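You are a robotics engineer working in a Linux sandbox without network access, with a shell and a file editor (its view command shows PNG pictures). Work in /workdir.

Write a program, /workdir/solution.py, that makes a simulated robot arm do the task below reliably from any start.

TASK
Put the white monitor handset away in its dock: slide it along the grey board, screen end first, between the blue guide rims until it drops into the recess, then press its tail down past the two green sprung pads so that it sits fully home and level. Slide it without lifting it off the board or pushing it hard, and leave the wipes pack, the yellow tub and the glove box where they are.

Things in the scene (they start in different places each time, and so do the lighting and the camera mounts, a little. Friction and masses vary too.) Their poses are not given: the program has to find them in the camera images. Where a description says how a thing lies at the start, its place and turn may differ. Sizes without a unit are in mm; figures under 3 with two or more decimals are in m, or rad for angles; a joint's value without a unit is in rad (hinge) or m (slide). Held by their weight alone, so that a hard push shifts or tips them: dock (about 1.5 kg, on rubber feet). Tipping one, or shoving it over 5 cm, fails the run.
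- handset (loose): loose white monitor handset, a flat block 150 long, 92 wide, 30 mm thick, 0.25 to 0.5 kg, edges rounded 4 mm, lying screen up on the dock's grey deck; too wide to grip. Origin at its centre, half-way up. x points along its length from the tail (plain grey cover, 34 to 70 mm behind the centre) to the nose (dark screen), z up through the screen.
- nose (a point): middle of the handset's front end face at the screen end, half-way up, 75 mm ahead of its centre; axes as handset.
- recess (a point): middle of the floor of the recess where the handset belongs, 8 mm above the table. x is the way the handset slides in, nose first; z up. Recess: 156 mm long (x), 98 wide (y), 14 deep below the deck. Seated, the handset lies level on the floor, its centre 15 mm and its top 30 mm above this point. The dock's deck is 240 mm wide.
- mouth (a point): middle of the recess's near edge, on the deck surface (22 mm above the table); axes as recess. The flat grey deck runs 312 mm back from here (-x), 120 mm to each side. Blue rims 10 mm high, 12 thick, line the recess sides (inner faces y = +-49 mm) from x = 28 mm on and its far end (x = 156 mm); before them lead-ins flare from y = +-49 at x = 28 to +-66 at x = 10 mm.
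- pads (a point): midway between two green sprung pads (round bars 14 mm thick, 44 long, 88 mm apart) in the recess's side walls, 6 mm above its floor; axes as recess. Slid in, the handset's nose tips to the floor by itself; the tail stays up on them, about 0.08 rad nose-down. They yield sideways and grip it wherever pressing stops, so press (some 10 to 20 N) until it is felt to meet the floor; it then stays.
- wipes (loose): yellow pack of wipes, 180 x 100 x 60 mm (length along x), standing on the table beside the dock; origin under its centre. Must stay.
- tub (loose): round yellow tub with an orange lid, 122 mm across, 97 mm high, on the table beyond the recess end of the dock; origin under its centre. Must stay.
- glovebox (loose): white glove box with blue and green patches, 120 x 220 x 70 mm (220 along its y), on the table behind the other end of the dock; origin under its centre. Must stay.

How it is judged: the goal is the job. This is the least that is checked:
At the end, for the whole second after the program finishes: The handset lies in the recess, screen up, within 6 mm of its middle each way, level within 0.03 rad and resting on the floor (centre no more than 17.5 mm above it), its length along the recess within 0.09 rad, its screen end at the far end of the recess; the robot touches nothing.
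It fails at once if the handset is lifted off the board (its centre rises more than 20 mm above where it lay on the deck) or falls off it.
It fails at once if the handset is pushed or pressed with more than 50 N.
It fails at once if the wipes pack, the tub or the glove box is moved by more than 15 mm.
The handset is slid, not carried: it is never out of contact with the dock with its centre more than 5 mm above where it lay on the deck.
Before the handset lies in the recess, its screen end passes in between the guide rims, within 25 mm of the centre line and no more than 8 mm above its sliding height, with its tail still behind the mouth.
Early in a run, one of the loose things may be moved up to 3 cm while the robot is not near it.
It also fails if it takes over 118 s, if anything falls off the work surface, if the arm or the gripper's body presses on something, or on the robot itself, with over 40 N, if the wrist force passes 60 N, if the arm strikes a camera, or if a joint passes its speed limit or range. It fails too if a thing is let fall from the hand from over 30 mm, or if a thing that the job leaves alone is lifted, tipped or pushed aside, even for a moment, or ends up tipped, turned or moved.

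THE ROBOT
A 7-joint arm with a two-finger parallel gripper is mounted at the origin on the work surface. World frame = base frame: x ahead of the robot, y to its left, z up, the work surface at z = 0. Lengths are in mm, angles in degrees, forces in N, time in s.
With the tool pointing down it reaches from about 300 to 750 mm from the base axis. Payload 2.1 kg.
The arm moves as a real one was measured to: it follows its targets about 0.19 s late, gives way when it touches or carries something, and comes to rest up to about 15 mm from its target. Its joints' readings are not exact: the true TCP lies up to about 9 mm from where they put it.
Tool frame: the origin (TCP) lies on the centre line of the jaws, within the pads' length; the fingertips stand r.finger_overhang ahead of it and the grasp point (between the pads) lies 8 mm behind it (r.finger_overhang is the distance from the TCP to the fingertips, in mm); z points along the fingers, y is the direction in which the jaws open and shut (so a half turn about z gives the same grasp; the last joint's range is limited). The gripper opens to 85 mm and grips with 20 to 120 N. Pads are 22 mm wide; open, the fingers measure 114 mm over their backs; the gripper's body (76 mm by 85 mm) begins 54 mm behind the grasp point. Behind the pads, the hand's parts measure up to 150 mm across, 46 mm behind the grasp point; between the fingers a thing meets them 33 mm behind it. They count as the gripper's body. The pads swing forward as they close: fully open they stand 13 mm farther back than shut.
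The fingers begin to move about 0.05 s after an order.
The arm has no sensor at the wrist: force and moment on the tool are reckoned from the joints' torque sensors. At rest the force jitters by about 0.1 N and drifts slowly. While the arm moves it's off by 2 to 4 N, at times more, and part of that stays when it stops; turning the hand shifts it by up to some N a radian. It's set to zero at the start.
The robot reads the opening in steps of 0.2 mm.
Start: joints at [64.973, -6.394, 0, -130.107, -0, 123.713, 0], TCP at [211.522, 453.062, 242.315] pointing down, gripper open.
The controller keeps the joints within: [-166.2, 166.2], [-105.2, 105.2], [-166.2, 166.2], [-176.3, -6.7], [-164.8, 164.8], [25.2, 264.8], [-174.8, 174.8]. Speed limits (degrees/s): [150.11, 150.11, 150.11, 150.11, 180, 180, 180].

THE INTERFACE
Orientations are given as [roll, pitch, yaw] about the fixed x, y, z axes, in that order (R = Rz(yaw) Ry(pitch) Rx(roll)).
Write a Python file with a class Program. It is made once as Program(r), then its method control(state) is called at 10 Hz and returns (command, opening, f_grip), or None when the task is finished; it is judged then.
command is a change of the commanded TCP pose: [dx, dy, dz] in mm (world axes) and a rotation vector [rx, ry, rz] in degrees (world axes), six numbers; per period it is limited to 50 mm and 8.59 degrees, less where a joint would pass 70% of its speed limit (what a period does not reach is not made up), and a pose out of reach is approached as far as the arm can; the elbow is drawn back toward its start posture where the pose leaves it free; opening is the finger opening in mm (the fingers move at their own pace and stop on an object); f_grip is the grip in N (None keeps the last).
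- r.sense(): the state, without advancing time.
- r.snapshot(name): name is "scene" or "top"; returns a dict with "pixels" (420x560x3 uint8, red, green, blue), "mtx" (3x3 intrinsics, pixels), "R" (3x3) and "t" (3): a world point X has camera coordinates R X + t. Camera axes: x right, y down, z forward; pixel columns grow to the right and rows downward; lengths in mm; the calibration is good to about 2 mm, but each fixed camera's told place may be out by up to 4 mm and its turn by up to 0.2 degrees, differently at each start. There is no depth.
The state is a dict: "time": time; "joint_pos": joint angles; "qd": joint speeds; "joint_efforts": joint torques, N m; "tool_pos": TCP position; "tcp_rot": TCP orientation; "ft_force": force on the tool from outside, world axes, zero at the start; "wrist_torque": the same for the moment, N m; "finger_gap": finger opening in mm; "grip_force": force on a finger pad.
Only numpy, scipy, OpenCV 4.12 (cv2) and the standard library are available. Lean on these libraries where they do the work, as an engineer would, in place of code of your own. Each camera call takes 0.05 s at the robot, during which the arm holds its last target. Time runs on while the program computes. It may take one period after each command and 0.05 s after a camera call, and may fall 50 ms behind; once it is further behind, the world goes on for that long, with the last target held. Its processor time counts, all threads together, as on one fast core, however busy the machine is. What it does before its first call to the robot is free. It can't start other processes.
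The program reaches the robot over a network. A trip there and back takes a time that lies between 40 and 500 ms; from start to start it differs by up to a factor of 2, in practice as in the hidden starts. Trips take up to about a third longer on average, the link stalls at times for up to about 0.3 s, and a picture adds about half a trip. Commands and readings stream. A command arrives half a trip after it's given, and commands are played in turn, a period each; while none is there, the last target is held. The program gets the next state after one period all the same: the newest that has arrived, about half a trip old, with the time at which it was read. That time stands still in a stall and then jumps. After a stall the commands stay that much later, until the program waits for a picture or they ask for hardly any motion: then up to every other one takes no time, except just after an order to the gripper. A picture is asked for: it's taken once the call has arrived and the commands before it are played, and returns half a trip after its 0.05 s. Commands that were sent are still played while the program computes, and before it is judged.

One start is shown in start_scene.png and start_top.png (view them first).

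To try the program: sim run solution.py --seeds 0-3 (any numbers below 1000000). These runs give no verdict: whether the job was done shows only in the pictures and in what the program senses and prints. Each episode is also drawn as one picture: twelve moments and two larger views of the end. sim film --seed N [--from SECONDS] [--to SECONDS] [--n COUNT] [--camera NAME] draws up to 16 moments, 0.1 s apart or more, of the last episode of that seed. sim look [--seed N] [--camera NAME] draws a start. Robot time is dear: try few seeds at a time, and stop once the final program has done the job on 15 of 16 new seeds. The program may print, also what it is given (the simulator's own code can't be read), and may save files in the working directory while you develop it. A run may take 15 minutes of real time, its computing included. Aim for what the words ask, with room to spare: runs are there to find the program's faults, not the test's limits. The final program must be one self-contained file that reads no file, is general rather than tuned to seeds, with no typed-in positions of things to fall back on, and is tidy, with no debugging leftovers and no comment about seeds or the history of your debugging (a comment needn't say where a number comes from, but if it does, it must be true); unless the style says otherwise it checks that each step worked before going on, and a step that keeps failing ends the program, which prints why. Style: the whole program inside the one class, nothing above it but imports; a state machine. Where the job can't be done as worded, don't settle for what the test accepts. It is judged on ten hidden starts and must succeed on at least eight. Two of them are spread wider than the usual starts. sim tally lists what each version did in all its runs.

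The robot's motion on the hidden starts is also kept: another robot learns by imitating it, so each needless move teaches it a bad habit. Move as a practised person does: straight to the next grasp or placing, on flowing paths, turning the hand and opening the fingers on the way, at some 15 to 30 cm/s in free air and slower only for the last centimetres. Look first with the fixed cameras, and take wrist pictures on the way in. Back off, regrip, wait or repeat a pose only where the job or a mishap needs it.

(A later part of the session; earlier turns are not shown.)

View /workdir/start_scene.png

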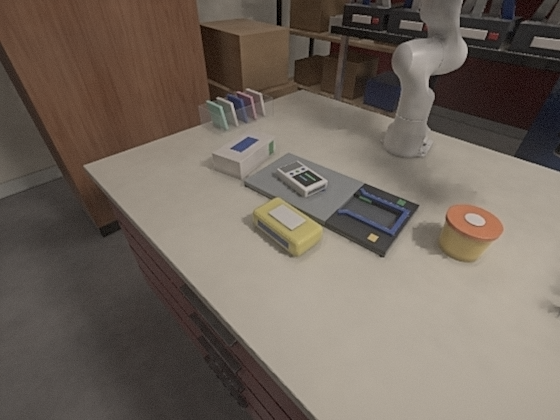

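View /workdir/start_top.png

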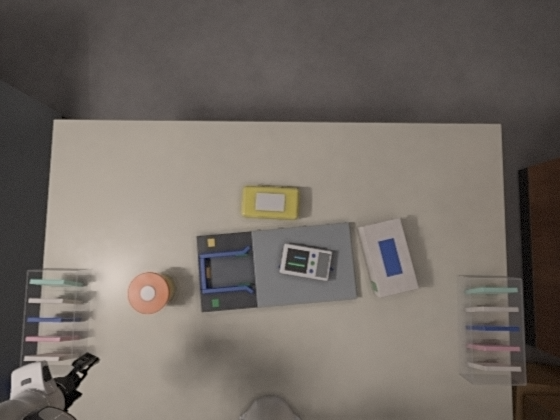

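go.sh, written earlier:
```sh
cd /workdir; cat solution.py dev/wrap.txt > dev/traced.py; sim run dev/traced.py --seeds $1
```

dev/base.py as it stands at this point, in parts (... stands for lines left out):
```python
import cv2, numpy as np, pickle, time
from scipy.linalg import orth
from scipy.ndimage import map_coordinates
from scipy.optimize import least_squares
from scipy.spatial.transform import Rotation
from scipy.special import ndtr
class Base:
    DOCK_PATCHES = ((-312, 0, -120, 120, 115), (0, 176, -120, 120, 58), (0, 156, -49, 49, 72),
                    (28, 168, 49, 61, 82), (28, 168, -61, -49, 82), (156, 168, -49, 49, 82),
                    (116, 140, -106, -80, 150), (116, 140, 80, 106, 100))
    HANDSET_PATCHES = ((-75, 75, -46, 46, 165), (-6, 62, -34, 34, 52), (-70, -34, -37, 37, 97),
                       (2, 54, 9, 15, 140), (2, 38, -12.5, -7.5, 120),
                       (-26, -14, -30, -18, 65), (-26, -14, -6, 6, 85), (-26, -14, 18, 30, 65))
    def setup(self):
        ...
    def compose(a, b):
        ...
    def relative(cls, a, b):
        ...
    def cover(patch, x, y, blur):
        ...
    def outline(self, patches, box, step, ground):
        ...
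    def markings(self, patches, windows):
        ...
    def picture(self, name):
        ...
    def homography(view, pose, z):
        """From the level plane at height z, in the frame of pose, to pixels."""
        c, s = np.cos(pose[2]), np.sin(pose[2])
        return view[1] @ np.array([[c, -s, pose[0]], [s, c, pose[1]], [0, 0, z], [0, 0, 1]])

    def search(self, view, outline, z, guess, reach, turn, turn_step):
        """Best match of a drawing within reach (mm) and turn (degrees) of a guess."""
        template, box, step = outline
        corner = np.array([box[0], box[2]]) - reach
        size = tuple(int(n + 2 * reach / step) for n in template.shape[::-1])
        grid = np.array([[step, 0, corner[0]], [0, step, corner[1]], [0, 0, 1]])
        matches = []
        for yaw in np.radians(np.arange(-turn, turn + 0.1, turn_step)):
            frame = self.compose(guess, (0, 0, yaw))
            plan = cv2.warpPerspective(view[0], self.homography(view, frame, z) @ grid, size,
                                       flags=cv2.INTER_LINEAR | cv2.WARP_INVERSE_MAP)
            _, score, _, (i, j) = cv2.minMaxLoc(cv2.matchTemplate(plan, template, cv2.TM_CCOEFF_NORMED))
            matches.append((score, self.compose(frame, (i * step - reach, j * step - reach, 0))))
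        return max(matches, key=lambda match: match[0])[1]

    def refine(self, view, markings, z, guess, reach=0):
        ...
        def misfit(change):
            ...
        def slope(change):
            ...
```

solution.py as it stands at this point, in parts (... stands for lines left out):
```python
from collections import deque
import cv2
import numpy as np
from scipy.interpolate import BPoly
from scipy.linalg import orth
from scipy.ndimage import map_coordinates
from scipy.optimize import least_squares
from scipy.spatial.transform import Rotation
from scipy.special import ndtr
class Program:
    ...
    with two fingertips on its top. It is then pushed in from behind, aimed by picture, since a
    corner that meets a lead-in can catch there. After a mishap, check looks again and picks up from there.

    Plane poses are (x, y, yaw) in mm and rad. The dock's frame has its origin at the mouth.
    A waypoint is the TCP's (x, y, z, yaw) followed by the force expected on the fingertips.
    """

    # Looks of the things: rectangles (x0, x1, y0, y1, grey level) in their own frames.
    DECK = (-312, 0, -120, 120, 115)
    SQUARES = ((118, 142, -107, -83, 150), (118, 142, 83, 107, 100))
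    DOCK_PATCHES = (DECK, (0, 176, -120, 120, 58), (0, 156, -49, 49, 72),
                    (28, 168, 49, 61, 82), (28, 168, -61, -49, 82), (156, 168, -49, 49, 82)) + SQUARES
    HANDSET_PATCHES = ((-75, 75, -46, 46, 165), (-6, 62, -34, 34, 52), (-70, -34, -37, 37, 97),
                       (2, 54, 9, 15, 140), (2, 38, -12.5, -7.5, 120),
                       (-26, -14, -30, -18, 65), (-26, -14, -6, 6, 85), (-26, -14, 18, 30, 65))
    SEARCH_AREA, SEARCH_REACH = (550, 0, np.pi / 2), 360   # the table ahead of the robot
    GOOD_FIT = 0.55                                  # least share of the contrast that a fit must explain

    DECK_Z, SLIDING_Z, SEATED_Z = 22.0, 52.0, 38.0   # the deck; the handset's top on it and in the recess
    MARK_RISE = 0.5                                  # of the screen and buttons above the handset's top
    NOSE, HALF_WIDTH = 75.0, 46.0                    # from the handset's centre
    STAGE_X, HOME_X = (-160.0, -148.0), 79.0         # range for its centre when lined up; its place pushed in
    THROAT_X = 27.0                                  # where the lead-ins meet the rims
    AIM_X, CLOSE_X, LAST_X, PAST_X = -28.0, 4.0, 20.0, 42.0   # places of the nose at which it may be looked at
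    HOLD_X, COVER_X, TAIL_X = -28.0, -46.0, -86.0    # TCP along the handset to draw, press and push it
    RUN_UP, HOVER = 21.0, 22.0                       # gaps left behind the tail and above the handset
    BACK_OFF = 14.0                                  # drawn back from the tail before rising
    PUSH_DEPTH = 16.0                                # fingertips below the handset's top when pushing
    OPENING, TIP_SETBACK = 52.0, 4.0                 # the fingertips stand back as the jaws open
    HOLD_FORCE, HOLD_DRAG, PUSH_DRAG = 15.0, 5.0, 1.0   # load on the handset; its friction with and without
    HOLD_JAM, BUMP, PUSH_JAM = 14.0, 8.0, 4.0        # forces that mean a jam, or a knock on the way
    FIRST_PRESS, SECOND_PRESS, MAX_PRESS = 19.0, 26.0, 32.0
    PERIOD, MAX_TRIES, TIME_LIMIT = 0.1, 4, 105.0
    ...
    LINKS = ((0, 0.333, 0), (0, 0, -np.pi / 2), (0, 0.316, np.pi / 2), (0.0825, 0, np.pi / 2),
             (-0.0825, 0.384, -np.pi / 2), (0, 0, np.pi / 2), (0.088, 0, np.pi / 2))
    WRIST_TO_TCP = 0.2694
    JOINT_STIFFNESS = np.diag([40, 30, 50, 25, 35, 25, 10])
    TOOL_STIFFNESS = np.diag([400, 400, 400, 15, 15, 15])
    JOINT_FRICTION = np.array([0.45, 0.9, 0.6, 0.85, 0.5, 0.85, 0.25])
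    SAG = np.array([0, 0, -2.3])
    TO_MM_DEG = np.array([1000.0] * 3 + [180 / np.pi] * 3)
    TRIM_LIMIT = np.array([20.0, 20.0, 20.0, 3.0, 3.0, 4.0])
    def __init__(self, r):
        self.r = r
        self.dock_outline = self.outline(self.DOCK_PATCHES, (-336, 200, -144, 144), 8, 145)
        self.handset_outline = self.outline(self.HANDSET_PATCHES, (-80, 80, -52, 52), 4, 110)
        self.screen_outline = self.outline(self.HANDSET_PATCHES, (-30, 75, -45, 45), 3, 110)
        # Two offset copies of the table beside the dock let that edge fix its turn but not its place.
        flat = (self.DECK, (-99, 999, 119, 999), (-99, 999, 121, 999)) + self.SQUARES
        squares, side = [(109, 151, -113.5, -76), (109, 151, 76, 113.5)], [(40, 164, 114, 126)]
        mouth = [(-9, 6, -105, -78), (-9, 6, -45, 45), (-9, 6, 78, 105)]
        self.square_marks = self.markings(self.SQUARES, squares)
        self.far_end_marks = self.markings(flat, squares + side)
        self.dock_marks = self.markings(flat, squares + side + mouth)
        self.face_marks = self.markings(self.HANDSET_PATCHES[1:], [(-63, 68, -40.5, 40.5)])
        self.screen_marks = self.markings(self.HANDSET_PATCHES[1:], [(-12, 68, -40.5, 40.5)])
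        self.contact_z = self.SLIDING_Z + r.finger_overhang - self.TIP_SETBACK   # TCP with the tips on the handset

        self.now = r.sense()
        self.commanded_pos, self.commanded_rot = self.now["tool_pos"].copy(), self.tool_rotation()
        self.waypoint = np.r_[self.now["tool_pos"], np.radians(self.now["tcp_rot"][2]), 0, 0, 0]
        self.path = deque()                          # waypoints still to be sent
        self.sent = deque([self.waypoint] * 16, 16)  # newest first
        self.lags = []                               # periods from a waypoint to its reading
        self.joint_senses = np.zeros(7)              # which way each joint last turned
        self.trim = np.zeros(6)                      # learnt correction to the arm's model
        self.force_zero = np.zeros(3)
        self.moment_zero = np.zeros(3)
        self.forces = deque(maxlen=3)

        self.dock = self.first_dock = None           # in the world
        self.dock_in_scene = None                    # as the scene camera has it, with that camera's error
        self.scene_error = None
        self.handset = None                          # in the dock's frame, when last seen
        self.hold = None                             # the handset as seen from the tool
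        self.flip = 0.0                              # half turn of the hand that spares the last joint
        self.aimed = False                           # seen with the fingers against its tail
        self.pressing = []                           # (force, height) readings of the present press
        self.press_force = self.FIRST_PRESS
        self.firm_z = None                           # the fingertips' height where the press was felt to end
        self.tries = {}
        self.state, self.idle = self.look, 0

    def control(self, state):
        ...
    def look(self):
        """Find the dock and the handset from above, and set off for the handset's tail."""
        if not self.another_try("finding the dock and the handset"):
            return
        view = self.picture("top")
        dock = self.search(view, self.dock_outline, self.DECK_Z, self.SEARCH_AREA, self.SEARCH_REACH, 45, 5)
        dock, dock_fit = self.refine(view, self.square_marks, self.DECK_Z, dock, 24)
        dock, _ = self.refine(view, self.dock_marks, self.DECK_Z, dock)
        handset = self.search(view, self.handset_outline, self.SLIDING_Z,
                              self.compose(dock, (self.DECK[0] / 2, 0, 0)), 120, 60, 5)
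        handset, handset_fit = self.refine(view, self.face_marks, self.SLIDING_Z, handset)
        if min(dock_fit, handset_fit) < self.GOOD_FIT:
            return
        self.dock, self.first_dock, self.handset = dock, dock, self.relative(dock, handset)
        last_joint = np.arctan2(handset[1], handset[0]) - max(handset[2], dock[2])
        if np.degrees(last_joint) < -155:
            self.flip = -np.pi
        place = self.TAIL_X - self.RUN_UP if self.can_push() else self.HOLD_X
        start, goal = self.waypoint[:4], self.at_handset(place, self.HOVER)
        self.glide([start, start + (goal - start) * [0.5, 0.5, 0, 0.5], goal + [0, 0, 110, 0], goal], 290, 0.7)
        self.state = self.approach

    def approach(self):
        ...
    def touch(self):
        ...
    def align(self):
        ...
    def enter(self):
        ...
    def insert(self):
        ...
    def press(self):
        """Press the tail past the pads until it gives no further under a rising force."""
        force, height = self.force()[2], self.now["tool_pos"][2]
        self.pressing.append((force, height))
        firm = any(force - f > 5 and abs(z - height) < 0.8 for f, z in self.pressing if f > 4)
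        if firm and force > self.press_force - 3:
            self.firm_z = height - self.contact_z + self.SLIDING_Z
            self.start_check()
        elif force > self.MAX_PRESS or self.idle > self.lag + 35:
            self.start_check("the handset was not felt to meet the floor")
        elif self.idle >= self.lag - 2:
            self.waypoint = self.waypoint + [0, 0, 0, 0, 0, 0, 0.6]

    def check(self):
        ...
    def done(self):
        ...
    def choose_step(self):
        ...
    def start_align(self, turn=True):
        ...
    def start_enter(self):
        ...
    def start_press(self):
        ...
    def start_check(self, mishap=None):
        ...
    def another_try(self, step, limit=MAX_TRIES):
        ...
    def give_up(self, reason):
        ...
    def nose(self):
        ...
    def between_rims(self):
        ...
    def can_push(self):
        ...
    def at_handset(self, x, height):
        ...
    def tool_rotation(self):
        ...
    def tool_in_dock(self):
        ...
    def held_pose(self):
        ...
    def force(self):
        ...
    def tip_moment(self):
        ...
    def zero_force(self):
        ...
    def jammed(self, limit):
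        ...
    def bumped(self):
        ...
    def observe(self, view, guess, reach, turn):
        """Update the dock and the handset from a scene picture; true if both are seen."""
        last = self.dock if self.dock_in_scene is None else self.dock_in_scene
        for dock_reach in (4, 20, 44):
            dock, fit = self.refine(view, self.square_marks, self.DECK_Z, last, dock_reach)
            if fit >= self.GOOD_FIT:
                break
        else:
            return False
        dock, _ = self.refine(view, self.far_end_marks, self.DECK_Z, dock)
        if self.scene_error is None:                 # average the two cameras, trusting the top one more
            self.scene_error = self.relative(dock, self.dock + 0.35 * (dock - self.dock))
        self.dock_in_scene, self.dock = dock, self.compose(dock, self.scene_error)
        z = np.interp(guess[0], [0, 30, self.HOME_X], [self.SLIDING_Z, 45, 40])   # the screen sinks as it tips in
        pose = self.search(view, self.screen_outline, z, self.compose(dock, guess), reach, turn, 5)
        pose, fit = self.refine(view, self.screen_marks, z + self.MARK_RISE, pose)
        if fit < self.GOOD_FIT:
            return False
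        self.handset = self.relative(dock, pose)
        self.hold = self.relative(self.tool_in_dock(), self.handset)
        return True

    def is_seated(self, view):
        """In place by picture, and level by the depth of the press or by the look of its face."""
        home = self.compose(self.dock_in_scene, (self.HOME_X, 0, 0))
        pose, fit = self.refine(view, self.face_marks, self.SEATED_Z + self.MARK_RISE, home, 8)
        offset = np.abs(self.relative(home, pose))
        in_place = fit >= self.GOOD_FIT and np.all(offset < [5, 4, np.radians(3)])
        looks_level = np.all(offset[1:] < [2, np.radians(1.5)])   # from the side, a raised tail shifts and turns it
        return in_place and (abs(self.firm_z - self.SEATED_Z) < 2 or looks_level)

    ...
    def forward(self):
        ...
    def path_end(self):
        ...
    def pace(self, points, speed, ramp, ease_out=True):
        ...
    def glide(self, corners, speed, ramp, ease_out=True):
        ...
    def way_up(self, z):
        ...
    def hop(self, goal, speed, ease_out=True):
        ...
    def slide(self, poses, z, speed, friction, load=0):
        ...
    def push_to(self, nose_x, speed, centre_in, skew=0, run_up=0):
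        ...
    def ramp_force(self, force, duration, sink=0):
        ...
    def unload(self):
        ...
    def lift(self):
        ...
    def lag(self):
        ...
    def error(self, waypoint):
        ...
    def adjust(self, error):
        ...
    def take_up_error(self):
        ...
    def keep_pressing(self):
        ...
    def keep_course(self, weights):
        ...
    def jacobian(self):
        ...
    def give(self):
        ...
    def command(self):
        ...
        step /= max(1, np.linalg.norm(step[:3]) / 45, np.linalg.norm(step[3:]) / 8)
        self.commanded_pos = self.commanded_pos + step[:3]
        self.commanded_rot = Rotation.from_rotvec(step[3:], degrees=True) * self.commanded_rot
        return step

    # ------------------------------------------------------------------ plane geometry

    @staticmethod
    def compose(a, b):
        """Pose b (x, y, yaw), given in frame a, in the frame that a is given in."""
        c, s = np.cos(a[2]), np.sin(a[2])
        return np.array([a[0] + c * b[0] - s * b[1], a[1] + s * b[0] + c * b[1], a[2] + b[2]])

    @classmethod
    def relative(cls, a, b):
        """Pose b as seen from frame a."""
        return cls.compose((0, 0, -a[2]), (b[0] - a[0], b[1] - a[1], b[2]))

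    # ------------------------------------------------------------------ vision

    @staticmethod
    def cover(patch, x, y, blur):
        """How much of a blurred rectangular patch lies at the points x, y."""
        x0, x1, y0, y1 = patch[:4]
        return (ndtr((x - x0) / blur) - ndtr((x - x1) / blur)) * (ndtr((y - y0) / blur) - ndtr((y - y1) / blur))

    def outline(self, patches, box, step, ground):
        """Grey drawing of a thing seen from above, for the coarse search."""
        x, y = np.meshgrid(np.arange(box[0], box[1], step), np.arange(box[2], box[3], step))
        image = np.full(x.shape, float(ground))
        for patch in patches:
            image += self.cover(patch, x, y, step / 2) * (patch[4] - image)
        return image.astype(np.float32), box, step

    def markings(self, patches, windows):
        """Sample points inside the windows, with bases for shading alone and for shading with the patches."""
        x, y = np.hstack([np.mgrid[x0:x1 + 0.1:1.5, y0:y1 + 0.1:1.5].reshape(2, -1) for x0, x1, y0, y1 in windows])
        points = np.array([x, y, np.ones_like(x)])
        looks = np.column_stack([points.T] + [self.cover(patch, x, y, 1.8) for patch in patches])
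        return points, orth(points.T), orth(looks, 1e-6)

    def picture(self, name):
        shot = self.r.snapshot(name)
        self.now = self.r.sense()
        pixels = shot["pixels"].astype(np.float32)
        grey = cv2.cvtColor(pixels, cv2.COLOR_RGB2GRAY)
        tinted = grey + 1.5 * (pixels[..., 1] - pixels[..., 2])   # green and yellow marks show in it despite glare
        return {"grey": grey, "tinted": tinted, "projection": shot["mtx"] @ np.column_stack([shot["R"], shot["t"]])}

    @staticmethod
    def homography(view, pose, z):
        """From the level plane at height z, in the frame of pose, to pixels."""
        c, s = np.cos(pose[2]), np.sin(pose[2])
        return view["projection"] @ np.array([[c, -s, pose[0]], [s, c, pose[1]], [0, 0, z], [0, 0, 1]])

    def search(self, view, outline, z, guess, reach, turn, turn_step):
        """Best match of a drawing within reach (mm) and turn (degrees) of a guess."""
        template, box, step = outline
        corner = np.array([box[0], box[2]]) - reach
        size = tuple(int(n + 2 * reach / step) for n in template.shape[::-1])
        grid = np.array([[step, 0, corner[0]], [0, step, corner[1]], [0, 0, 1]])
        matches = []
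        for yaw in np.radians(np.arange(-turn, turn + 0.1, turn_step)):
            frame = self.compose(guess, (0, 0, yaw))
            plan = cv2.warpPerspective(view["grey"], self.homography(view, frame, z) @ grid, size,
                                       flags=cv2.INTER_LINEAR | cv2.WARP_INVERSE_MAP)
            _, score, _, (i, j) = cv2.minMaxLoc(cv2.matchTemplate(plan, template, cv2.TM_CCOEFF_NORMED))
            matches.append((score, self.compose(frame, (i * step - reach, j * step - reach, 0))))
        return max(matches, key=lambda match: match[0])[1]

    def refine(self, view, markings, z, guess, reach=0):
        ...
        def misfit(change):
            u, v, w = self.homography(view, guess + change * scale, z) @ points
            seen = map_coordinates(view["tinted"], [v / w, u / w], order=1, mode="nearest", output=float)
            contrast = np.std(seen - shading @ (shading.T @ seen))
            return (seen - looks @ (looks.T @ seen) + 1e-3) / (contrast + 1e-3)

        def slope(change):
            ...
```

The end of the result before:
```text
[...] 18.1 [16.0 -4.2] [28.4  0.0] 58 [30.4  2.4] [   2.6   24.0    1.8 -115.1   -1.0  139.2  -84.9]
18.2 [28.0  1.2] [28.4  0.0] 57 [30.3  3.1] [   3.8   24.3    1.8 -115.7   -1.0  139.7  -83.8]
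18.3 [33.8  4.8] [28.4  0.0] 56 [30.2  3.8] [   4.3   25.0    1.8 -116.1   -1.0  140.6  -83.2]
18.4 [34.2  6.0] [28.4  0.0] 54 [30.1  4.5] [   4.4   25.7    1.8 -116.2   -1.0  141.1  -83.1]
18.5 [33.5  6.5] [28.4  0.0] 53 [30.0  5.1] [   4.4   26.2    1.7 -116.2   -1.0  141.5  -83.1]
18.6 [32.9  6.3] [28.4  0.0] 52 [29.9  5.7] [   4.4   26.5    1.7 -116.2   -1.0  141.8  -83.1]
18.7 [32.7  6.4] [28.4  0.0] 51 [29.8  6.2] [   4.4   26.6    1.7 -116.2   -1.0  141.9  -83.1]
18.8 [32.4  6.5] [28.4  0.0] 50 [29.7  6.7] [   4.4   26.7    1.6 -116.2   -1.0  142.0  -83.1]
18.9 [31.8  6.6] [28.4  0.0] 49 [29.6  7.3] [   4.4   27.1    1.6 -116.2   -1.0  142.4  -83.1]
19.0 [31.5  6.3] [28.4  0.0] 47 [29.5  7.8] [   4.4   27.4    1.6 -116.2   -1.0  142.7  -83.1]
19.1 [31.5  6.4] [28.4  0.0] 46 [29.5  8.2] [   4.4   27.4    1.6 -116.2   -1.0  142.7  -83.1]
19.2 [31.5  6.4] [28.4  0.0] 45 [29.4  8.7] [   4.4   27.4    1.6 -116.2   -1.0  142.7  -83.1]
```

```bash
cd /workdir; python3 - <<'E'
s=open('solution.py').read()
def rep(a,b):
    global s
    assert s.count(a)==1,a
    s=s.replace(a,b)
rep('force, height = self.force()[2], self.now["tool_pos"][2]','force, height = np.median(self.forces, axis=0)[2], self.now["tool_pos"][2]')
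rep("force > self.press_force - 3","force > self.press_force - 5")
rep("GOOD_FIT = 0.55 ","GOOD_FIT = 0.5  ")
open('solution.py','w').write(s)
E
for k in 50 11 55; do sh dev/go.sh $k; done
```

```text
seed 50: ran (20.5 s, 0.28 s of it while the program computed)
  peaks (forces smoothed over 0.04 s; joint_speed as a share of its limit): {'wrist_N': 18.78, 'joint_speed': 0.34}
  printed:
      t=0.3 look handset [-177.8   11.4] 2.0 0.98 | dock [596.  -42.2] 101.1 0.95 0.95 nose [-102.8   14.1] 
      t=4.5 approach handset [-177.    11.9] 2.0 0.73 | dock [598.6 -35.2] 101.3 0.93 0.91 nose [-102.    14.4] 
      t=7.2 align handset [-160.6   -1.2] -1.5 0.59 | dock [598.5 -35.2] 101.3 0.92 0.91 nose [-85.6  -3.2] expected [-159.3   -4.7] -0.0
      t=10.8 enter handset [-99.1  -2.8] -0.3 0.78 | dock [598.7 -35.2] 101.4 0.92 0.91 nose [-24.1  -3.3] expected [-100.9   -0.9] -0.4
      t=12.8 enter handset [-31.7   1.6] -0.5 0.82 | dock [598.4 -35.4] 101.2 0.92 0.9 nose [43.3  1. ] expected [-32.6   0.9] -0.1
      pressed z=-14.9 F=[-4.8  1.2 17.7] lag=6
      t=19.0 check handset [81.1 -2.3] -0.0 0.89 | dock [598.5 -35.2] 101.2 0.92 0.89 nose [156.1  -2.4] expected [121.7   2. ] -0.4
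      t=19.0 check handset [80.2 -0.4] 0.1 0.88 | dock [598.5 -35.2] 101.2 0.92 0.89 nose [155.2  -0.3] expected [81.1 -2.3] -0.0
    The handset is home and level.
      log /workdir/dev/logs/30.pkl
seed 50 drawn, picture: /workdir/pics/film_43_50.png
1 run
seed 11: ran (21.14 s, 0.28 s of it while the program computed)
  peaks (forces smoothed over 0.04 s; joint_speed as a share of its limit): {'wrist_N': 21.52, 'joint_speed': 0.33}
  printed:
      t=0.3 look handset [-183.6   30.8] -15.1 0.98 | dock [534.3  36.9] 79.5 0.96 0.95 nose [-111.1   11.3] 
      t=4.1 approach handset [-181.8   31.6] -15.6 0.84 | dock [537.  35.] 79.9 0.9 0.84 nose [-109.6   11.5] 
      t=7.1 align handset [-157.3    3.5] -1.2 0.82 | dock [537.   35.2] 79.9 0.9 0.84 nose [-82.3   1.9] expected [-157.7    4.1] -0.7
      t=10.8 enter handset [-97.7  -1. ] -0.8 0.82 | dock [537.3  35.3] 80.0 0.9 0.85 nose [-22.7  -2.1] expected [-100.8    1.4] -0.4
      t=12.9 enter handset [-32.9   1.3] -1.8 0.56 | dock [537.1  35.2] 80.0 0.9 0.85 nose [42.1 -1.1] expected [-33.4   1.3] -0.8
      pressed z=-14.3 F=[-5.3  1.  17. ] lag=6
      t=19.1 check handset [82.3 -3.4] -0.2 0.36 | dock [536.5  34.7] 79.7 0.9 0.85 nose [157.2  -3.6] expected [121.4  -0.1] -1.4
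      t=19.7 check handset [20.  73.6] -0.6 0.51 | dock [536.5  34.2] 79.7 0.89 0.85 nose [95.  72.9] expected [121.1   2.1] -1.4
      t=19.7 check handset [81.  -1.6] -0.1 0.66 | dock [536.5  34.2] 79.7 0.89 0.85 nose [156.   -1.8] expected [20.  73.6] -0.6
    The handset is home and level.
      log /workdir/dev/logs/31.pkl
seed 11 drawn, picture: /workdir/pics/film_44_11.png
1 run
seed 55: ran (23.06 s, 0.12 s of it while the program computed)
  peaks (forces smoothed over 0.04 s; joint_speed as a share of its limit): {'wrist_N': 22.55, 'joint_speed': 0.45}
  printed:
      t=0.3 look handset [-163.2   18.6] 17.8 0.98 | dock [452.4 -40.3] 83.9 0.96 0.94 nose [-91.7  41.5] 
      t=4.1 approach handset [-163.8   17.7] 17.8 0.91 | dock [458.7 -44.2] 84.0 0.93 0.93 nose [-92.4  40.7] 
      t=7.0 align handset [-163.7   -5.6] 16.2 0.8 | dock [458.7 -44.2] 84.0 0.93 0.93 nose [-91.7  15.3] expected [-155.5  -14.8] 0.2
      t=8.4 align handset [-161.1  -31.2] 14.3 0.79 | dock [458.8 -44.2] 84.1 0.93 0.93 nose [-88.4 -12.7] expected [-161.1  -32.2] 15.7
      t=12.3 enter handset [-101.1  -10. ] 2.8 0.94 | dock [458.7 -44.2] 84.0 0.93 0.93 nose [-26.1  -6.3] expected [-103.1   -6. ] 2.9
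      t=13.9 enter handset [-68.4  -2.2] 1.7 0.95 | dock [458.8 -44.2] 84.1 0.93 0.93 nose [6.6 0. ] expected [-69.9  -2.9] 2.1
      t=15.3 enter handset [-35.1  -1.4] 1.7 0.95 | dock [458.7 -44.2] 84.0 0.93 0.93 nose [39.9  0.8] expected [-33.3  -2.6] 1.8
      pressed z=-14.3 F=[-6.3  0.9 20.6] lag=6
      t=21.6 check handset [80.9 -3. ] 0.0 0.95 | dock [458.8 -43.9] 84.1 0.94 0.93 nose [155.9  -3. ] expected [116.7  -0.7] -0.8
      t=21.6 check handset [79.1 -0.9] 0.3 0.95 | dock [458.8 -43.9] 84.1 0.94 0.93 nose [154.   -0.5] expected [80.9 -3. ] 0.0
    The handset is home and level.
      log /workdir/dev/logs/32.pkl
seed 55 drawn, picture: /workdir/pics/film_45_55.png
1 run
```

```bash
cd /workdir; cat > dev/plan2.py <<'E'
import pickle,sys,numpy as np,cv2
sys.path.insert(0,'/workdir')
from solution import Program
out=[]
for k,i,x in((31,4,-33),(31,5,80),(31,6,80),(30,2,-160),(29,7,80)):
    log,pics=pickle.load(open(f'dev/logs/{k}.pkl','rb'))
    n,st,d=pics[i];dock=Program.compose(log[-1]['dock'],(x,0,0))
    v=dict(projection=d['mtx']@np.column_stack([d['R'],d['t']]))
    H=Program.homography(v,dock,52 if x<0 else 38)@np.array([[.5,0,-100],[0,-.5,75],[0,0,1]])
    im=cv2.warpPerspective(d['pixels'][:,:,::-1],H,(400,300),flags=cv2.INTER_CUBIC|cv2.WARP_INVERSE_MAP)
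    f=im.astype(float);c=np.clip(np.dstack([128+4*(f[...,j]-f.mean(2)) for j in range(3)]),0,255).astype(np.uint8)
    out.append(np.vstack([im,c]))
cv2.imwrite('z1.png',np.hstack(out))
E
python3 dev/plan2.py
```

View /workdir/z1.png

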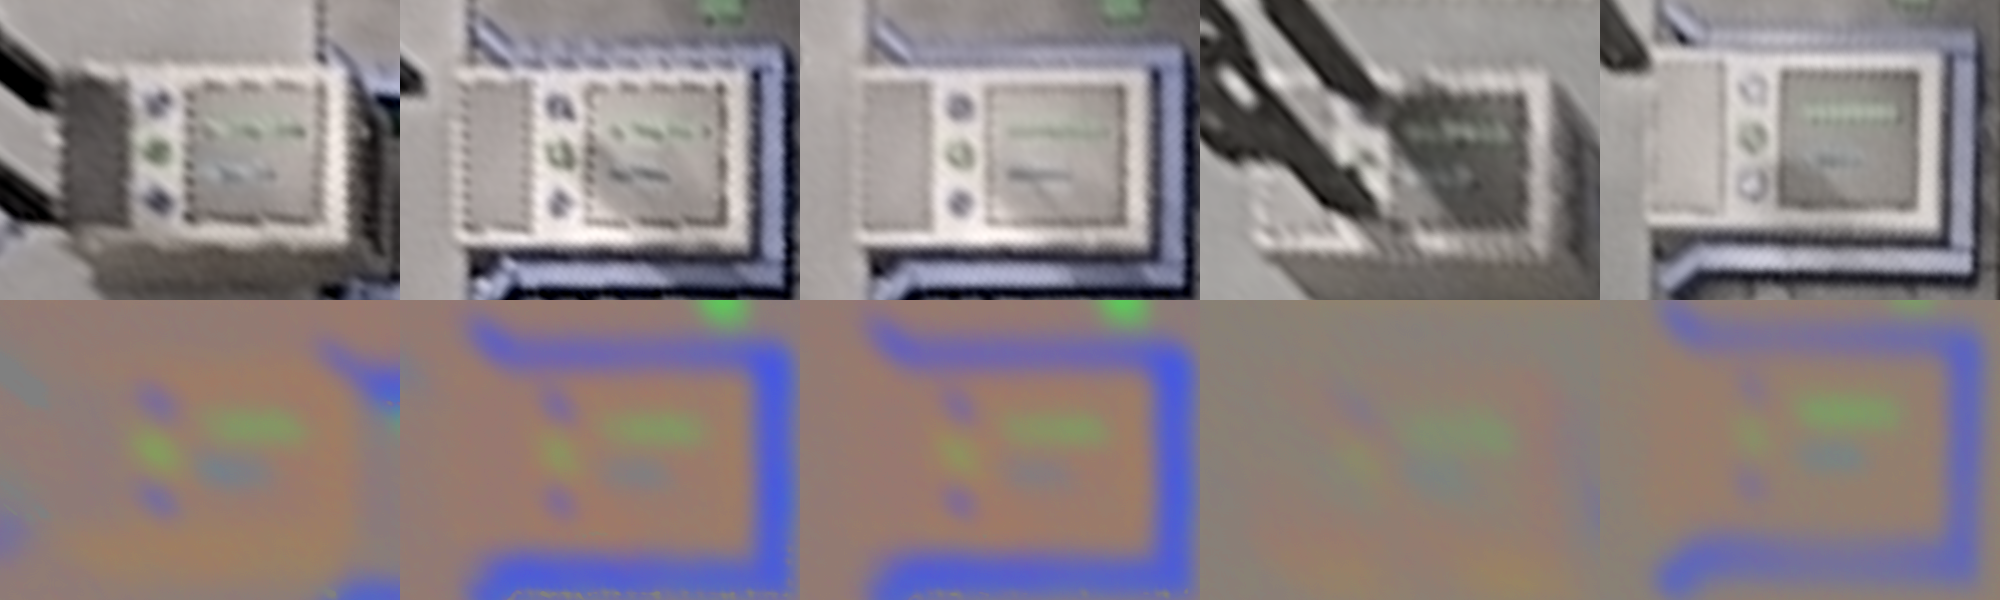

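```bash
cd /workdir; cp solution.py dev/prev2.py; python3 - <<'E'
s=open('solution.py').read()
def rep(a,b):
    global s
    assert s.count(a)==1,a
    s=s.replace(a,b)
a=s.index("    # Looks of the things");b=s.index("    SEARCH_AREA")
s=s[:a]+'''    # Looks of the things: rectangles (x0, x1, y0, y1, grey level, greenness) in their own frames.
    DECK = (-312, 0, -120, 120, 115, 0)
    SQUARES = ((118, 142, -107, -83, 150, 50), (118, 142, 83, 107, 100, 110))
    DOCK_PATCHES = (DECK, (0, 176, -120, 120, 58, 0), (0, 156, -49, 49, 72, 0), (28, 168, 49, 61, 82, -30),
                    (28, 168, -61, -49, 82, -30), (156, 168, -49, 49, 82, -30)) + SQUARES
    HANDSET_PATCHES = ((-75, 75, -46, 46, 165, 0), (-6, 62, -34, 34, 52, 0), (-70, -34, -37, 37, 97, 0),
                       (2, 54, 9, 15, 140, 120), (2, 38, -12.5, -7.5, 120, 40),
                       (-26, -14, -30, -18, 65, -15), (-26, -14, -6, 6, 85, 80), (-26, -14, 18, 30, 65, -15))
'''+s[b:]
rep('''        """Grey drawing of a thing seen from above, for the coarse search."""''','''        """Drawing of a thing seen from above, for the coarse search."""''')
rep('''        image = np.full(x.shape, float(ground))
''','''        image = np.full(x.shape + (2,), [ground, 0.0])
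''')
rep("self.cover(patch, x, y, step / 2) * (patch[4] - image)","self.cover(patch, x, y, step / 2)[..., None] * (patch[4:] - image)")
a=s.index("    def markings");b=s.index("    @staticmethod\n    def homography")
s=s[:a]+'''    def markings(self, patches, windows):
        """Sample points inside the windows, with bases for shading alone and for shading with the patches."""
        x, y = np.hstack([np.mgrid[x0:x1 + 0.1:1.5, y0:y1 + 0.1:1.5].reshape(2, -1) for x0, x1, y0, y1 in windows])
        points = np.array([x, y, np.ones_like(x)])
        looks = [self.cover(patch, x, y, blur) for patch in patches for blur in self.BLURS]
        return points, orth(points.T), orth(np.column_stack([points.T] + looks), 1e-6)

    def picture(self, name):
        """Grey level and greenness, which outlasts glare, with the camera's projection."""
        shot = self.r.snapshot(name)
        self.now = self.r.sense()
        image = cv2.transform(shot["pixels"].astype(np.float32), self.CHANNELS)
        return image, shot["mtx"] @ np.column_stack([shot["R"], shot["t"]])

'''+s[b:]
rep('view["projection"]','view[1]');rep('view["grey"]','view[0]')
rep("template.shape[::-1]","template.shape[1::-1]")
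rep('''            seen = map_coordinates(view["tinted"], [v / w, u / w], order=1, mode="nearest", output=float)
''','''            seen = np.column_stack([map_coordinates(channel, [v / w, u / w], order=1, mode="nearest", output=float)
                                    for channel in view[0].transpose(2, 0, 1)])
''')
rep("(seen - looks @ (looks.T @ seen) + 1e-3) /","(seen - looks @ (looks.T @ seen) + 1e-3).ravel() /")
rep("    SEARCH_AREA,","""    CHANNELS = np.array([[0.3, 0.59, 0.11], [-1.5, 3, -1.5]])   # grey level and greenness from red, green, blue
    BLURS = (1.8, 4.0)                               # a sharp and a soft copy of each patch fit any mix of the two
    SEARCH_AREA,""")
open('dev/two.py','w').write(s)
E
cat > dev/cmp.py <<'E'
import pickle,sys,numpy as np,time
sys.path.insert(0,'/workdir/dev')
import prev2,two
np.set_printoptions(precision=2,suppress=True,linewidth=220,floatmode='fixed',sign=' ')
class R:
    finger_overhang=11
    def sense(s): return dict(tool_pos=np.zeros(3),tcp_rot=np.array([180.,0,0]))
    def snapshot(s,n): return D
data=[]
for k in (14,16,18,22,24,25,26,27,28,29,30,31,32):
    log,pics=pickle.load(open(f'dev/logs/{k}.pkl','rb'))
    for i,(n,st,d) in enumerate(pics[:8]):
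        if n=='top': continue
        c=[l for l in log if l['st']['time']>=st['time']+0.3 and l['held'] is not None]
        l=c[0] if c else log[-1]
        data.append((k,i,d,l['dock'],l['held'] if c and l['held'][0]<100 and l['held'][1]<60 and not(k==31 and i>4) else np.array([79.,0,0])))
def run(P):
    global D
    out=[];t=time.process_time()
    for k,i,D,dock,g in data:
        v=P.picture('scene');z=np.interp(g[0],[0,30,79],[52,45,40])
        p,fs=P.refine(v,P.square_marks,22,dock,4);p,_=P.refine(v,P.far_end_marks,22,p)
        h,f=P.refine(v,P.screen_marks,z+.5,P.search(v,P.screen_outline,z,P.compose(p,g),75,45,5))
        out.append(np.r_[P.relative(p,h)*[1,1,57.3],f,fs,p*[1,1,57.3]])
    t=(time.process_time()-t)/len(data)
    w=[];w2=[]
    for k,i,D,dock,g in data:
        if g[0]<70: continue
        v=P.picture('scene')
        w+=[P.refine(v,P.screen_marks,52,P.search(v,P.screen_outline,52,P.compose(dock,o),30,40,5))[1] for o in((-230,0,0),(-160,90,0),(-120,-110,0),(-100,0,0),(20,75,0))]
        w2+=[P.refine(v,P.square_marks,22,P.compose(dock,o),4)[1] for o in((-25,0,0),(25,0,0),(0,25,0),(0,-25,0),(15,15,0),(40,0,0))]
    return np.array(out),np.sort(w)[-4:],np.sort(w2)[-4:],t
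ref=run(prev2.Program(R()))
def rep(name,o):
    d=o[0]-ref[0];idx=np.argsort(o[0][:,3])[:6]
    print(name,'t %.3f'%o[3],'low',o[0][idx,3],[data[j][:2] for j in idx],'sq',o[0][:,4].min().round(2),'wrong',o[1],o[2])
    print('    diff med',np.median(d[:,:3],0),'mad',np.median(abs(d[:,:3]-np.median(d[:,:3],0)),0),'big',[(data[j][:2],d[j,:3]) for j in np.where(abs(d[:,:3]).max(1)>1.5)[0]])
rep('ref',ref)
for wt in (3,5):
  for bl in ((1.8,),(1.8,4.0)):
    class Q(two.Program): BLURS=bl;CHANNELS=np.array([[.3,.59,.11],[-wt/2,wt,-wt/2]])
    rep(f'{wt} {bl}',run(Q(R())))
E
python3 dev/cmp.py
```

```text
ref t 0.069 low [ 0.36  0.51  0.56  0.59  0.60  0.73] [(31, 5), (31, 6), (31, 4), (30, 2), (29, 7), (30, 1)] sq 0.74 wrong [ 0.48  0.49  0.56  0.63] [ 0.41  0.42  0.42  0.47]
    diff med [ 0.00  0.00  0.00] mad [ 0.00  0.00  0.00] big []
3 (1.8,) t 0.226 low [ 0.42  0.49  0.57  0.59  0.65  0.73] [(31, 5), (31, 6), (31, 4), (30, 2), (29, 7), (30, 1)] sq 0.6 wrong [ 0.44  0.44  0.44  0.46] [ 0.33  0.33  0.43  0.46]
    diff med [-0.04 -0.24  0.01] mad [ 0.09  0.31  0.07] big [((26, 1), array([-2.36, -4.93,  0.95])), ((26, 2), array([-2.47, -4.17,  1.01])), ((26, 3), array([-2.50, -2.82,  0.93])), ((26, 4), array([-1.66, -0.56,  0.44])), ((27, 1), array([-2.47, -4.87,  0.95])), ((27, 2), array([-2.40, -4.04,  0.99])), ((27, 3), array([-2.54, -3.70,  0.95])), ((27, 4), array([-2.57, -3.08,  1.07])), ((27, 5), array([-2.12, -1.06,  0.76])), ((29, 1), array([-0.88, -1.74,  0.36])), ((31, 1), array([-1.02, -2.27,  0.34])), ((31, 2), array([-0.71, -2.03,  0.43])), ((31, 3), array([-0.43, -1.85,  0.31])), ((31, 6), array([ 62.12, -77.06,   0.88]))]
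3 (1.8, 4.0) t 0.205 low [ 0.52  0.60  0.66  0.67  0.75  0.75] [(31, 5), (31, 6), (30, 2), (31, 4), (29, 7), (30, 1)] sq 0.64 wrong [ 0.57  0.59  0.59  0.61] [ 0.38  0.39  0.46  0.47]
    diff med [-0.05 -1.07  0.04] mad [ 0.12  0.70  0.10] big [((22, 2), array([ 0.08, -1.53,  0.03])), ((22, 3), array([ 0.05, -1.65,  0.06])), ((26, 1), array([-2.39, -4.93,  1.11])), ((26, 2), array([-2.48, -3.86,  0.92])), ((26, 3), array([-2.60, -2.57,  0.88])), ((26, 4), array([-1.63, -0.16,  0.77])), ((27, 1), array([-2.54, -4.71,  1.07])), ((27, 2), array([-2.39, -3.81,  0.96])), ((27, 3), array([-2.55, -3.47,  1.01])), ((27, 4), array([-2.61, -2.75,  0.98])), ((27, 5), array([-2.13, -0.83,  0.87])), ((28, 1), array([-0.02, -2.19, -0.29])), ((28, 2), array([-0.13, -2.47,  0.11])), ((28, 3), array([ 0.03, -2.78,  0.44])), ((28, 4), array([-0.06, -2.49,  0.39])), ((28, 5), array([ 0.05, -1.81,  0.19])), ((29, 1), array([-1.03, -2.06,  0.05])), ((29, 2), array([-0.75, -1.64,  0.06])), ((29, 3), array([-0.89, -1.72,  0.02])), ((29, 6), array([-0.83, -1.75,  0.14])), ((30, 3), array([ 0.02, -2.05,  0.19])), ((30, 4), array([-0.02, -1.53,  0.19])), ((31, 1), array([-1.00, -2.79, -0.01])), ((31, 2), array([-0.79, -2.64,  0.08])), ((31, 3), array([-0.52, -2.79,  0.48])), ((31, 6), array([ 61.86, -77.26,   0.39]))]
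5 (1.8,) t 0.206 low [ 0.45  0.52  0.57  0.60  0.65  0.73] [(31, 5), (31, 6), (31, 4), (30, 2), (29, 7), (28, 2)] sq 0.68 wrong [ 0.42  0.43  0.43  0.44] [ 0.29  0.43  0.45  0.54]
    diff med [-0.08 -0.42  0.02] mad [ 0.18  0.30  0.08] big [((26, 1), array([-2.15, -5.16,  1.03])), ((26, 2), array([-2.25, -4.26,  1.07])), ((26, 3), array([-2.32, -2.73,  0.96])), ((26, 4), array([-1.62, -0.44,  0.46])), ((27, 1), array([-2.24, -5.11,  1.04])), ((27, 2), array([-2.18, -4.04,  1.03])), ((27, 3), array([-2.34, -3.73,  1.03])), ((27, 4), array([-2.38, -3.03,  1.10])), ((27, 5), array([-2.00, -0.92,  0.77])), ((31, 1), array([-1.09, -2.62,  0.35])), ((31, 2), array([-0.72, -2.21,  0.42])), ((31, 3), array([-0.43, -2.19,  0.45])), ((31, 6), array([ 61.76, -77.18,   1.14]))]
5 (1.8, 4.0) t 0.211 low [ 0.57  0.65  0.67  0.70  0.76  0.77] [(31, 5), (31, 6), (30, 2), (31, 4), (30, 1), (29, 7)] sq 0.74 wrong [ 0.57  0.58  0.58  0.59] [ 0.46  0.47  0.88  0.93]
    diff med [-0.07 -1.21  0.02] mad [ 0.18  0.64  0.11] big [((14, 1), array([-0.37, -1.80,  0.15])), ((22, 3), array([ 0.05, -1.65,  0.02])), ((26, 1), array([-2.24, -5.12,  1.15])), ((26, 2), array([-2.32, -3.97,  0.95])), ((26, 3), array([-2.46, -2.51,  0.89])), ((26, 4), array([-1.61, -0.15,  0.82])), ((27, 1), array([-2.36, -5.00,  1.12])), ((27, 2), array([-2.21, -3.92,  0.99])), ((27, 3), array([-2.40, -3.56,  1.06])), ((27, 4), array([-2.48, -2.71,  0.99])), ((27, 5), array([-2.05, -0.73,  0.93])), ((28, 1), array([-0.11, -2.17, -0.29])), ((28, 2), array([-0.22, -2.37,  0.04])), ((28, 3), array([-0.07, -2.82,  0.44])), ((28, 4), array([-0.15, -2.50,  0.33])), ((28, 5), array([-0.05, -1.85,  0.18])), ((29, 1), array([-1.06, -1.62, -0.04])), ((29, 4), array([-0.46, -1.52,  0.04])), ((30, 1), array([-0.27, -1.65, -0.09])), ((30, 3), array([-0.12, -2.22,  0.14])), ((30, 4), array([-0.16, -1.58,  0.14])), ((31, 1), array([-1.12, -2.76,  0.03])), ((31, 2), array([-0.89, -2.26,  0.03])), ((31, 3), array([-0.60, -2.59,  0.55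])), ((31, 6), array([ 61.50, -76.92,   0.53]))]
```

```bash
cd /workdir; cat > dev/cmp2.py <<'E'
exec(open('dev/cmp.py').read().split('def run')[0])
import cv2
from scipy.ndimage import map_coordinates
from scipy.linalg import orth
A=prev2.Program(R());B=two.Program(R())
x,y=np.mgrid[-30:66:2.,-36:37:2.].reshape(2,-1);pts=np.array([x,y,np.ones_like(x)])
def green(vb,h,z):
    u,v,w=B.homography(vb,h,z)@pts;s=map_coordinates(vb[0][...,1],[v/w,u/w],order=1,mode='nearest',output=float)
    t=sum(p[5]*B.cover(p,x,y,4.) for p in B.HANDSET_PATCHES);return np.corrcoef(s,t)[0,1]
r=[];w=[]
for k,i,D,dock,g in data:
    va,vb=A.picture('s'),B.picture('s');z=np.interp(g[0],[0,30,79],[52,45,40])
    h,f=A.refine(va,A.screen_marks,z+.5,B.search(vb,B.screen_outline,z,B.compose(dock,g),75,45,5))
    r.append((f,green(vb,h,z),k,i))
    if g[0]>70:
        for o in((-230,0,0),(-160,90,0),(-120,-110,0),(-100,0,0),(20,75,0),(130,95,0),(130,-95,0),(35,0,0)):
            h,f=A.refine(va,A.screen_marks,52,B.search(vb,B.screen_outline,52,B.compose(dock,o),20,40,5))
            if np.linalg.norm(B.relative(dock,h)[:2]-[75,0])>22: w.append((f,green(vb,h,52),k,i))
r=np.array(r);w=np.array(w)
print(r[np.argsort(r[:,1])[:6]],r[np.argsort(r[:,0])[:6]],sep='\n');print(w[np.argsort(-w[:,1])[:6]],w[np.argsort(-w[:,0])[:4]],sep='\n')
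print(np.sort(r[:,:2].mean(1))[:4],np.sort(w[:,:2].mean(1))[-4:])
E
python3 dev/cmp2.py
```

```text
[[  0.91   0.72  32.00   1.00]
 [  0.75   0.73  24.00   2.00]
 [  0.80   0.73  32.00   2.00]
 [  0.79   0.74  32.00   3.00]
 [  0.73   0.74  30.00   1.00]
 [  0.74   0.75  28.00   2.00]]
[[  0.36   0.88  31.00   5.00]
 [  0.42   0.87  31.00   6.00]
 [  0.55   0.85  31.00   4.00]
 [  0.59   0.76  30.00   2.00]
 [  0.60   0.87  29.00   7.00]
 [  0.73   0.74  30.00   1.00]]
[[  0.19   0.39  24.00   7.00]
 [  0.15   0.38  24.00   7.00]
 [  0.21   0.38  29.00   7.00]
 [  0.17   0.36  28.00   5.00]
 [  0.23   0.36  26.00   7.00]
 [  0.23   0.36  26.00   6.00]]
[[  0.49   0.12  14.00   5.00]
 [  0.48   0.10  26.00   4.00]
 [  0.48   0.15  31.00   6.00]
 [  0.47   0.15  18.00   5.00]]
[ 0.62  0.65  0.67  0.70] [ 0.30  0.31  0.31  0.31]
```

```bash
cd /workdir; python3 - <<'E'
s=open('dev/two.py').read()
def rep(a,b):
    global s
    assert s.count(a)==1,a
    s=s.replace(a,b)
a=s.index("    CHANNELS =");b=s.index("    SEARCH_AREA")
s=s[:a]+'''    # Picture channels from red, green and blue: grey level, greenness, and a grey in which the green and
    # yellow marks are brightened. Glare washes out the grey level but leaves the colours.
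    CHANNELS = np.array([[0.3, 0.59, 0.11], [-1.5, 3.0, -1.5], [0.3, 2.09, -1.39]])
'''+s[b:]
rep('''        looks = [self.cover(patch, x, y, blur) for patch in patches for blur in self.BLURS]
        return points, orth(points.T), orth(np.column_stack([points.T] + looks), 1e-6)
''','''        looks = np.column_stack([points.T] + [self.cover(patch, x, y, 1.8) for patch in patches])
        return points, orth(points.T), orth(looks, 1e-6)
''')
rep('''        """Grey level and greenness, which outlasts glare, with the camera's projection."""
''','')
rep('''        image = cv2.transform(shot["pixels"].astype(np.float32), self.CHANNELS)
        return image, shot["mtx"] @ np.column_stack([shot["R"], shot["t"]])
''','''        grey, green, tinted = cv2.split(cv2.transform(shot["pixels"].astype(np.float32), self.CHANNELS))
        return {"pair": cv2.merge([grey, green]), "green": green, "tinted": tinted,
                "projection": shot["mtx"] @ np.column_stack([shot["R"], shot["t"]])}
''')
rep("return view[1] @",'return view["projection"] @')
rep("warpPerspective(view[0]",'warpPerspective(view["pair"]')
a=s.index("            u, v, w = self.homography(view, guess + change");b=s.index("            contrast =")
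s=s[:a]+'''            seen = self.sample(view, "tinted", guess + change * scale, z, points)
'''+s[b:]
rep(".ravel() /"," /")
rep('''    def search(self''','''    def sample(self, view, channel, pose, z, points):
        u, v, w = self.homography(view, pose, z) @ points
        return map_coordinates(view[channel], [v / w, u / w], order=1, mode="nearest", output=float)

    def search(self''')
s+='''
    def refine_handset(self, view, markings, z, guess, reach=0):
        """As refine, but half of the score is for the green marks on its face being in their places."""
        pose, fit = self.refine(view, markings, z + self.MARK_RISE, guess, reach)
        x, y = np.mgrid[-30:66:2.0, -36:37:2.0].reshape(2, -1)
        drawn = sum(patch[5] * self.cover(patch, x, y, 4.0) for patch in self.HANDSET_PATCHES)
        seen = self.sample(view, "green", pose, z, np.array([x, y, np.ones_like(x)]))
        return pose, (fit + np.nan_to_num(np.corrcoef(seen, drawn)[0, 1])) / 2
'''
rep("self.refine(view, self.face_marks, self.SLIDING_Z, handset)","self.refine_handset(view, self.face_marks, self.SLIDING_Z, handset)")
rep("self.refine(view, self.screen_marks, z + self.MARK_RISE, pose)","self.refine_handset(view, self.screen_marks, z, pose)")
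rep("self.refine(view, self.face_marks, self.SEATED_Z + self.MARK_RISE, home, 8)","self.refine_handset(view, self.face_marks, self.SEATED_Z, home, 8)")
rep("# least share of the contrast that a fit must explain","# least score at which a thing counts as seen")
open('solution.py','w').write(s)
E
awk 'length>120' solution.py
cat > dev/reg.py <<'E'
exec(open('dev/cmp.py').read().split('def run')[0])
sys.path.insert(0,'/workdir');import solution,cv2
# top-camera regression on logged pictures and on the 60 start pictures
res=[];t=0
def both():
    global t
    o=[]
    for M in (prev2,solution):
        P=M.Program(R());t0=time.process_time();P.look();t=time.process_time()-t0
        o.append(np.r_[P.dock*[1,1,57.3],P.handset*[1,1,57.3]] if P.dock is not None else np.full(6,np.nan))
    return o[1]-o[0]
for k in range(10,33):
    D=pickle.load(open(f'dev/logs/{k}.pkl','rb'))[1][0][2];res.append(both())
print('logged',np.abs(res).max(0),t);res=[]
for i in range(60):
    D=dict(D,pixels=cv2.imread(f'dev/looks/top_{i}.png')[:,:,::-1].copy());res.append(both())
print('looks',np.abs(res).max(0),np.isnan(res).any(1).sum())
P=solution.Program(R());f=[]
for k,i,D,dock,g in data:
    P.dock=dock;P.dock_in_scene=None;P.scene_error=None
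    t0=time.process_time();v=P.picture('s');ok=P.observe(v,g,75,45);t=time.process_time()-t0
    P.firm_z=38
    if not ok or np.abs(P.handset-g)[:2].max()>14 or g[0]>70: print(k,i,ok,P.handset,g[0]>70 and P.is_seated(v),'%.2f'%t)
E
python3 dev/reg.py
```

```text
logged [ 0.00  0.00  0.00  0.08  0.05  0.00] 0.7973002130000033
looks [ 15.55  12.86   6.90  14.30  35.50   6.91] 0
14 1 True [-169.26   19.10   -0.06] False 0.41
14 5 True [82.77 -1.93  0.01] True 0.17
16 1 True [-171.43  -21.24    0.03] False 0.17
16 5 True [-112.79   -2.51    0.09] False 0.18
18 2 True [-146.22   -5.55    0.17] False 0.20
18 5 True [80.73 -2.15 -0.00] True 0.17
22 2 True [-167.99    0.06   -0.03] False 0.17
22 5 True [80.37 -2.23 -0.01] True 0.16
24 4 True [-144.55   -9.52    0.13] False 0.19
24 7 True [80.01 -1.94 -0.00] True 0.18
25 5 True [-168.82   12.02   -0.14] False 0.19
26 1 True [-156.49    7.57   -0.11] False 0.20
26 4 True [81.10  2.73 -0.04] True 0.21
26 5 True [82.04 -2.60  0.00] True 0.20
26 6 True [81.96 -2.49  0.00] True 0.20
26 7 True [81.70 -2.67  0.01] True 0.19
27 1 True [-156.53    7.54   -0.11] False 0.19
27 5 True [82.63 -1.65 -0.01] True 0.20
28 2 True [-147.92   -2.05   -0.02] False 0.18
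28 5 True [80.37 -3.09 -0.00] True 0.24
29 3 True [-161.97   22.52   -0.21] False 0.25
29 7 True [80.65 -3.02 -0.01] True 0.19
30 2 True [-160.55   -1.22   -0.03] False 0.18
30 5 True [81.14 -2.34 -0.00] True 0.17
31 2 True [-157.33    3.51   -0.02] False 0.25
31 5 True [82.22 -3.36 -0.00] True 0.24
31 6 True [82.81 -3.62  0.00] True 0.26
32 3 True [-161.06  -31.22    0.25] False 0.19
32 7 True [80.76 -2.85  0.00] True 0.19
```

```bash
cd /workdir; python3 - <<'E'
s=open('solution.py').read()
p=open('dev/prev2.py').read()
def rep(a,b):
    global s
    assert s.count(a)==1,a
    s=s.replace(a,b)
s=s[:s.index("    # Looks of the things")]+p[p.index("    # Looks of the things"):p.index("    SEARCH_AREA")]+'''    GREEN_MARKS = ((2, 54, 9, 15, 120), (2, 38, -12.5, -7.5, 40),      # on the handset, with their greenness
                   (-26, -14, -30, -18, -15), (-26, -14, -6, 6, 80), (-26, -14, 18, 30, -15))
'''+s[s.index("    # Picture channels"):]
rep("self.outline(self.DOCK_PATCHES, (-336, 200, -144, 144), 8, 145)","self.outline((-336, 200, -144, 144), 8, grey=(145, self.DOCK_PATCHES))")
rep("self.outline(self.HANDSET_PATCHES, (-80, 80, -52, 52), 4, 110)","self.outline((-80, 80, -52, 52), 4, grey=(110, self.HANDSET_PATCHES))")
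rep("self.outline(self.HANDSET_PATCHES, (-30, 75, -45, 45), 3, 110)","self.outline((-30, 75, -45, 45), 3, grey=(110, self.HANDSET_PATCHES),\n                                           green=(0, self.GREEN_MARKS))")
a=s.index("    def outline");b=s.index("    def markings")
s=s[:a]+'''    def outline(self, box, step, **channels):
        """Drawings of a thing seen from above, for the coarse search, from each channel's ground and patches."""
        x, y = np.meshgrid(np.arange(box[0], box[1], step), np.arange(box[2], box[3], step))
        drawings = {}
        for channel, (ground, patches) in channels.items():
            drawings[channel] = image = np.full(x.shape, ground, np.float32)
            for patch in patches:
                image += self.cover(patch, x, y, step / 2) * (patch[4] - image)
        return drawings, box, step

'''+s[b:]
rep('''        return {"pair": cv2.merge([grey, green]), "green": green, "tinted": tinted,
''','''        return {"grey": grey, "green": green, "tinted": tinted,
''')
a=s.index("        template, box, step = outline");b=s.index("            matches.append")
s=s[:a]+'''        drawings, box, step = outline
        size = tuple(int(n + 2 * reach / step) for n in drawings["grey"].shape[::-1])
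        grid = np.array([[step, 0, box[0] - reach], [0, step, box[2] - reach], [0, 0, 1]])
        matches = []
        for yaw in np.radians(np.arange(-turn, turn + 0.1, turn_step)):
            frame, scores = self.compose(guess, (0, 0, yaw)), 0
            for channel, drawing in drawings.items():
                plan = cv2.warpPerspective(view[channel], self.homography(view, frame, z) @ grid, size,
                                           flags=cv2.INTER_LINEAR | cv2.WARP_INVERSE_MAP)
                scores = scores + cv2.matchTemplate(plan, drawing, cv2.TM_CCOEFF_NORMED)
            _, score, _, (i, j) = cv2.minMaxLoc(scores)
'''+s[b:]
rep("sum(patch[5] * self.cover(patch, x, y, 4.0) for patch in self.HANDSET_PATCHES)","sum(patch[4] * self.cover(patch, x, y, 4.0) for patch in self.GREEN_MARKS)")
open('solution.py','w').write(s)
E
awk 'length>120' solution.py; python3 dev/reg.py
```

```text
logged [ 0.00  0.00  0.00  0.08  0.05  0.00] 0.32196590400000247
looks [ 0.00  0.00  0.00  0.10  0.06  0.01] 0
14 1 True [-169.26   19.10   -0.06] False 0.20
14 5 True [82.77 -1.93  0.01] True 0.05
16 1 True [-171.43  -21.24    0.03] False 0.06
16 5 True [-112.79   -2.51    0.09] False 0.06
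18 2 True [-146.22   -5.55    0.17] False 0.05
18 5 True [80.73 -2.15 -0.00] True 0.06
22 2 True [-167.99    0.06   -0.03] False 0.05
22 5 True [80.37 -2.23 -0.01] True 0.05
24 4 True [-144.55   -9.52    0.13] False 0.06
24 7 True [80.01 -1.94 -0.00] True 0.07
25 5 True [-168.82   12.02   -0.14] False 0.06
26 1 True [-156.49    7.57   -0.11] False 0.08
26 4 True [81.10  2.73 -0.04] True 0.08
26 5 True [82.04 -2.60  0.00] True 0.08
26 6 True [81.96 -2.49  0.00] True 0.08
26 7 True [81.70 -2.67  0.01] True 0.09
27 1 True [-156.53    7.54   -0.11] False 0.07
27 5 True [82.63 -1.65 -0.01] True 0.10
28 2 True [-147.92   -2.05   -0.02] False 0.08
28 5 True [80.37 -3.09 -0.00] True 0.07
29 3 True [-161.97   22.52   -0.21] False 0.08
29 7 True [80.65 -3.02 -0.01] True 0.08
30 2 True [-160.55   -1.22   -0.03] False 0.07
30 5 True [81.14 -2.34 -0.00] True 0.06
31 2 True [-157.33    3.51   -0.02] False 0.07
31 5 True [82.22 -3.36 -0.00] True 0.07
31 6 True [82.81 -3.62  0.00] True 0.08
32 3 True [-161.06  -31.20    0.25] False 0.06
32 7 True [80.76 -2.85  0.00] True 0.06
```

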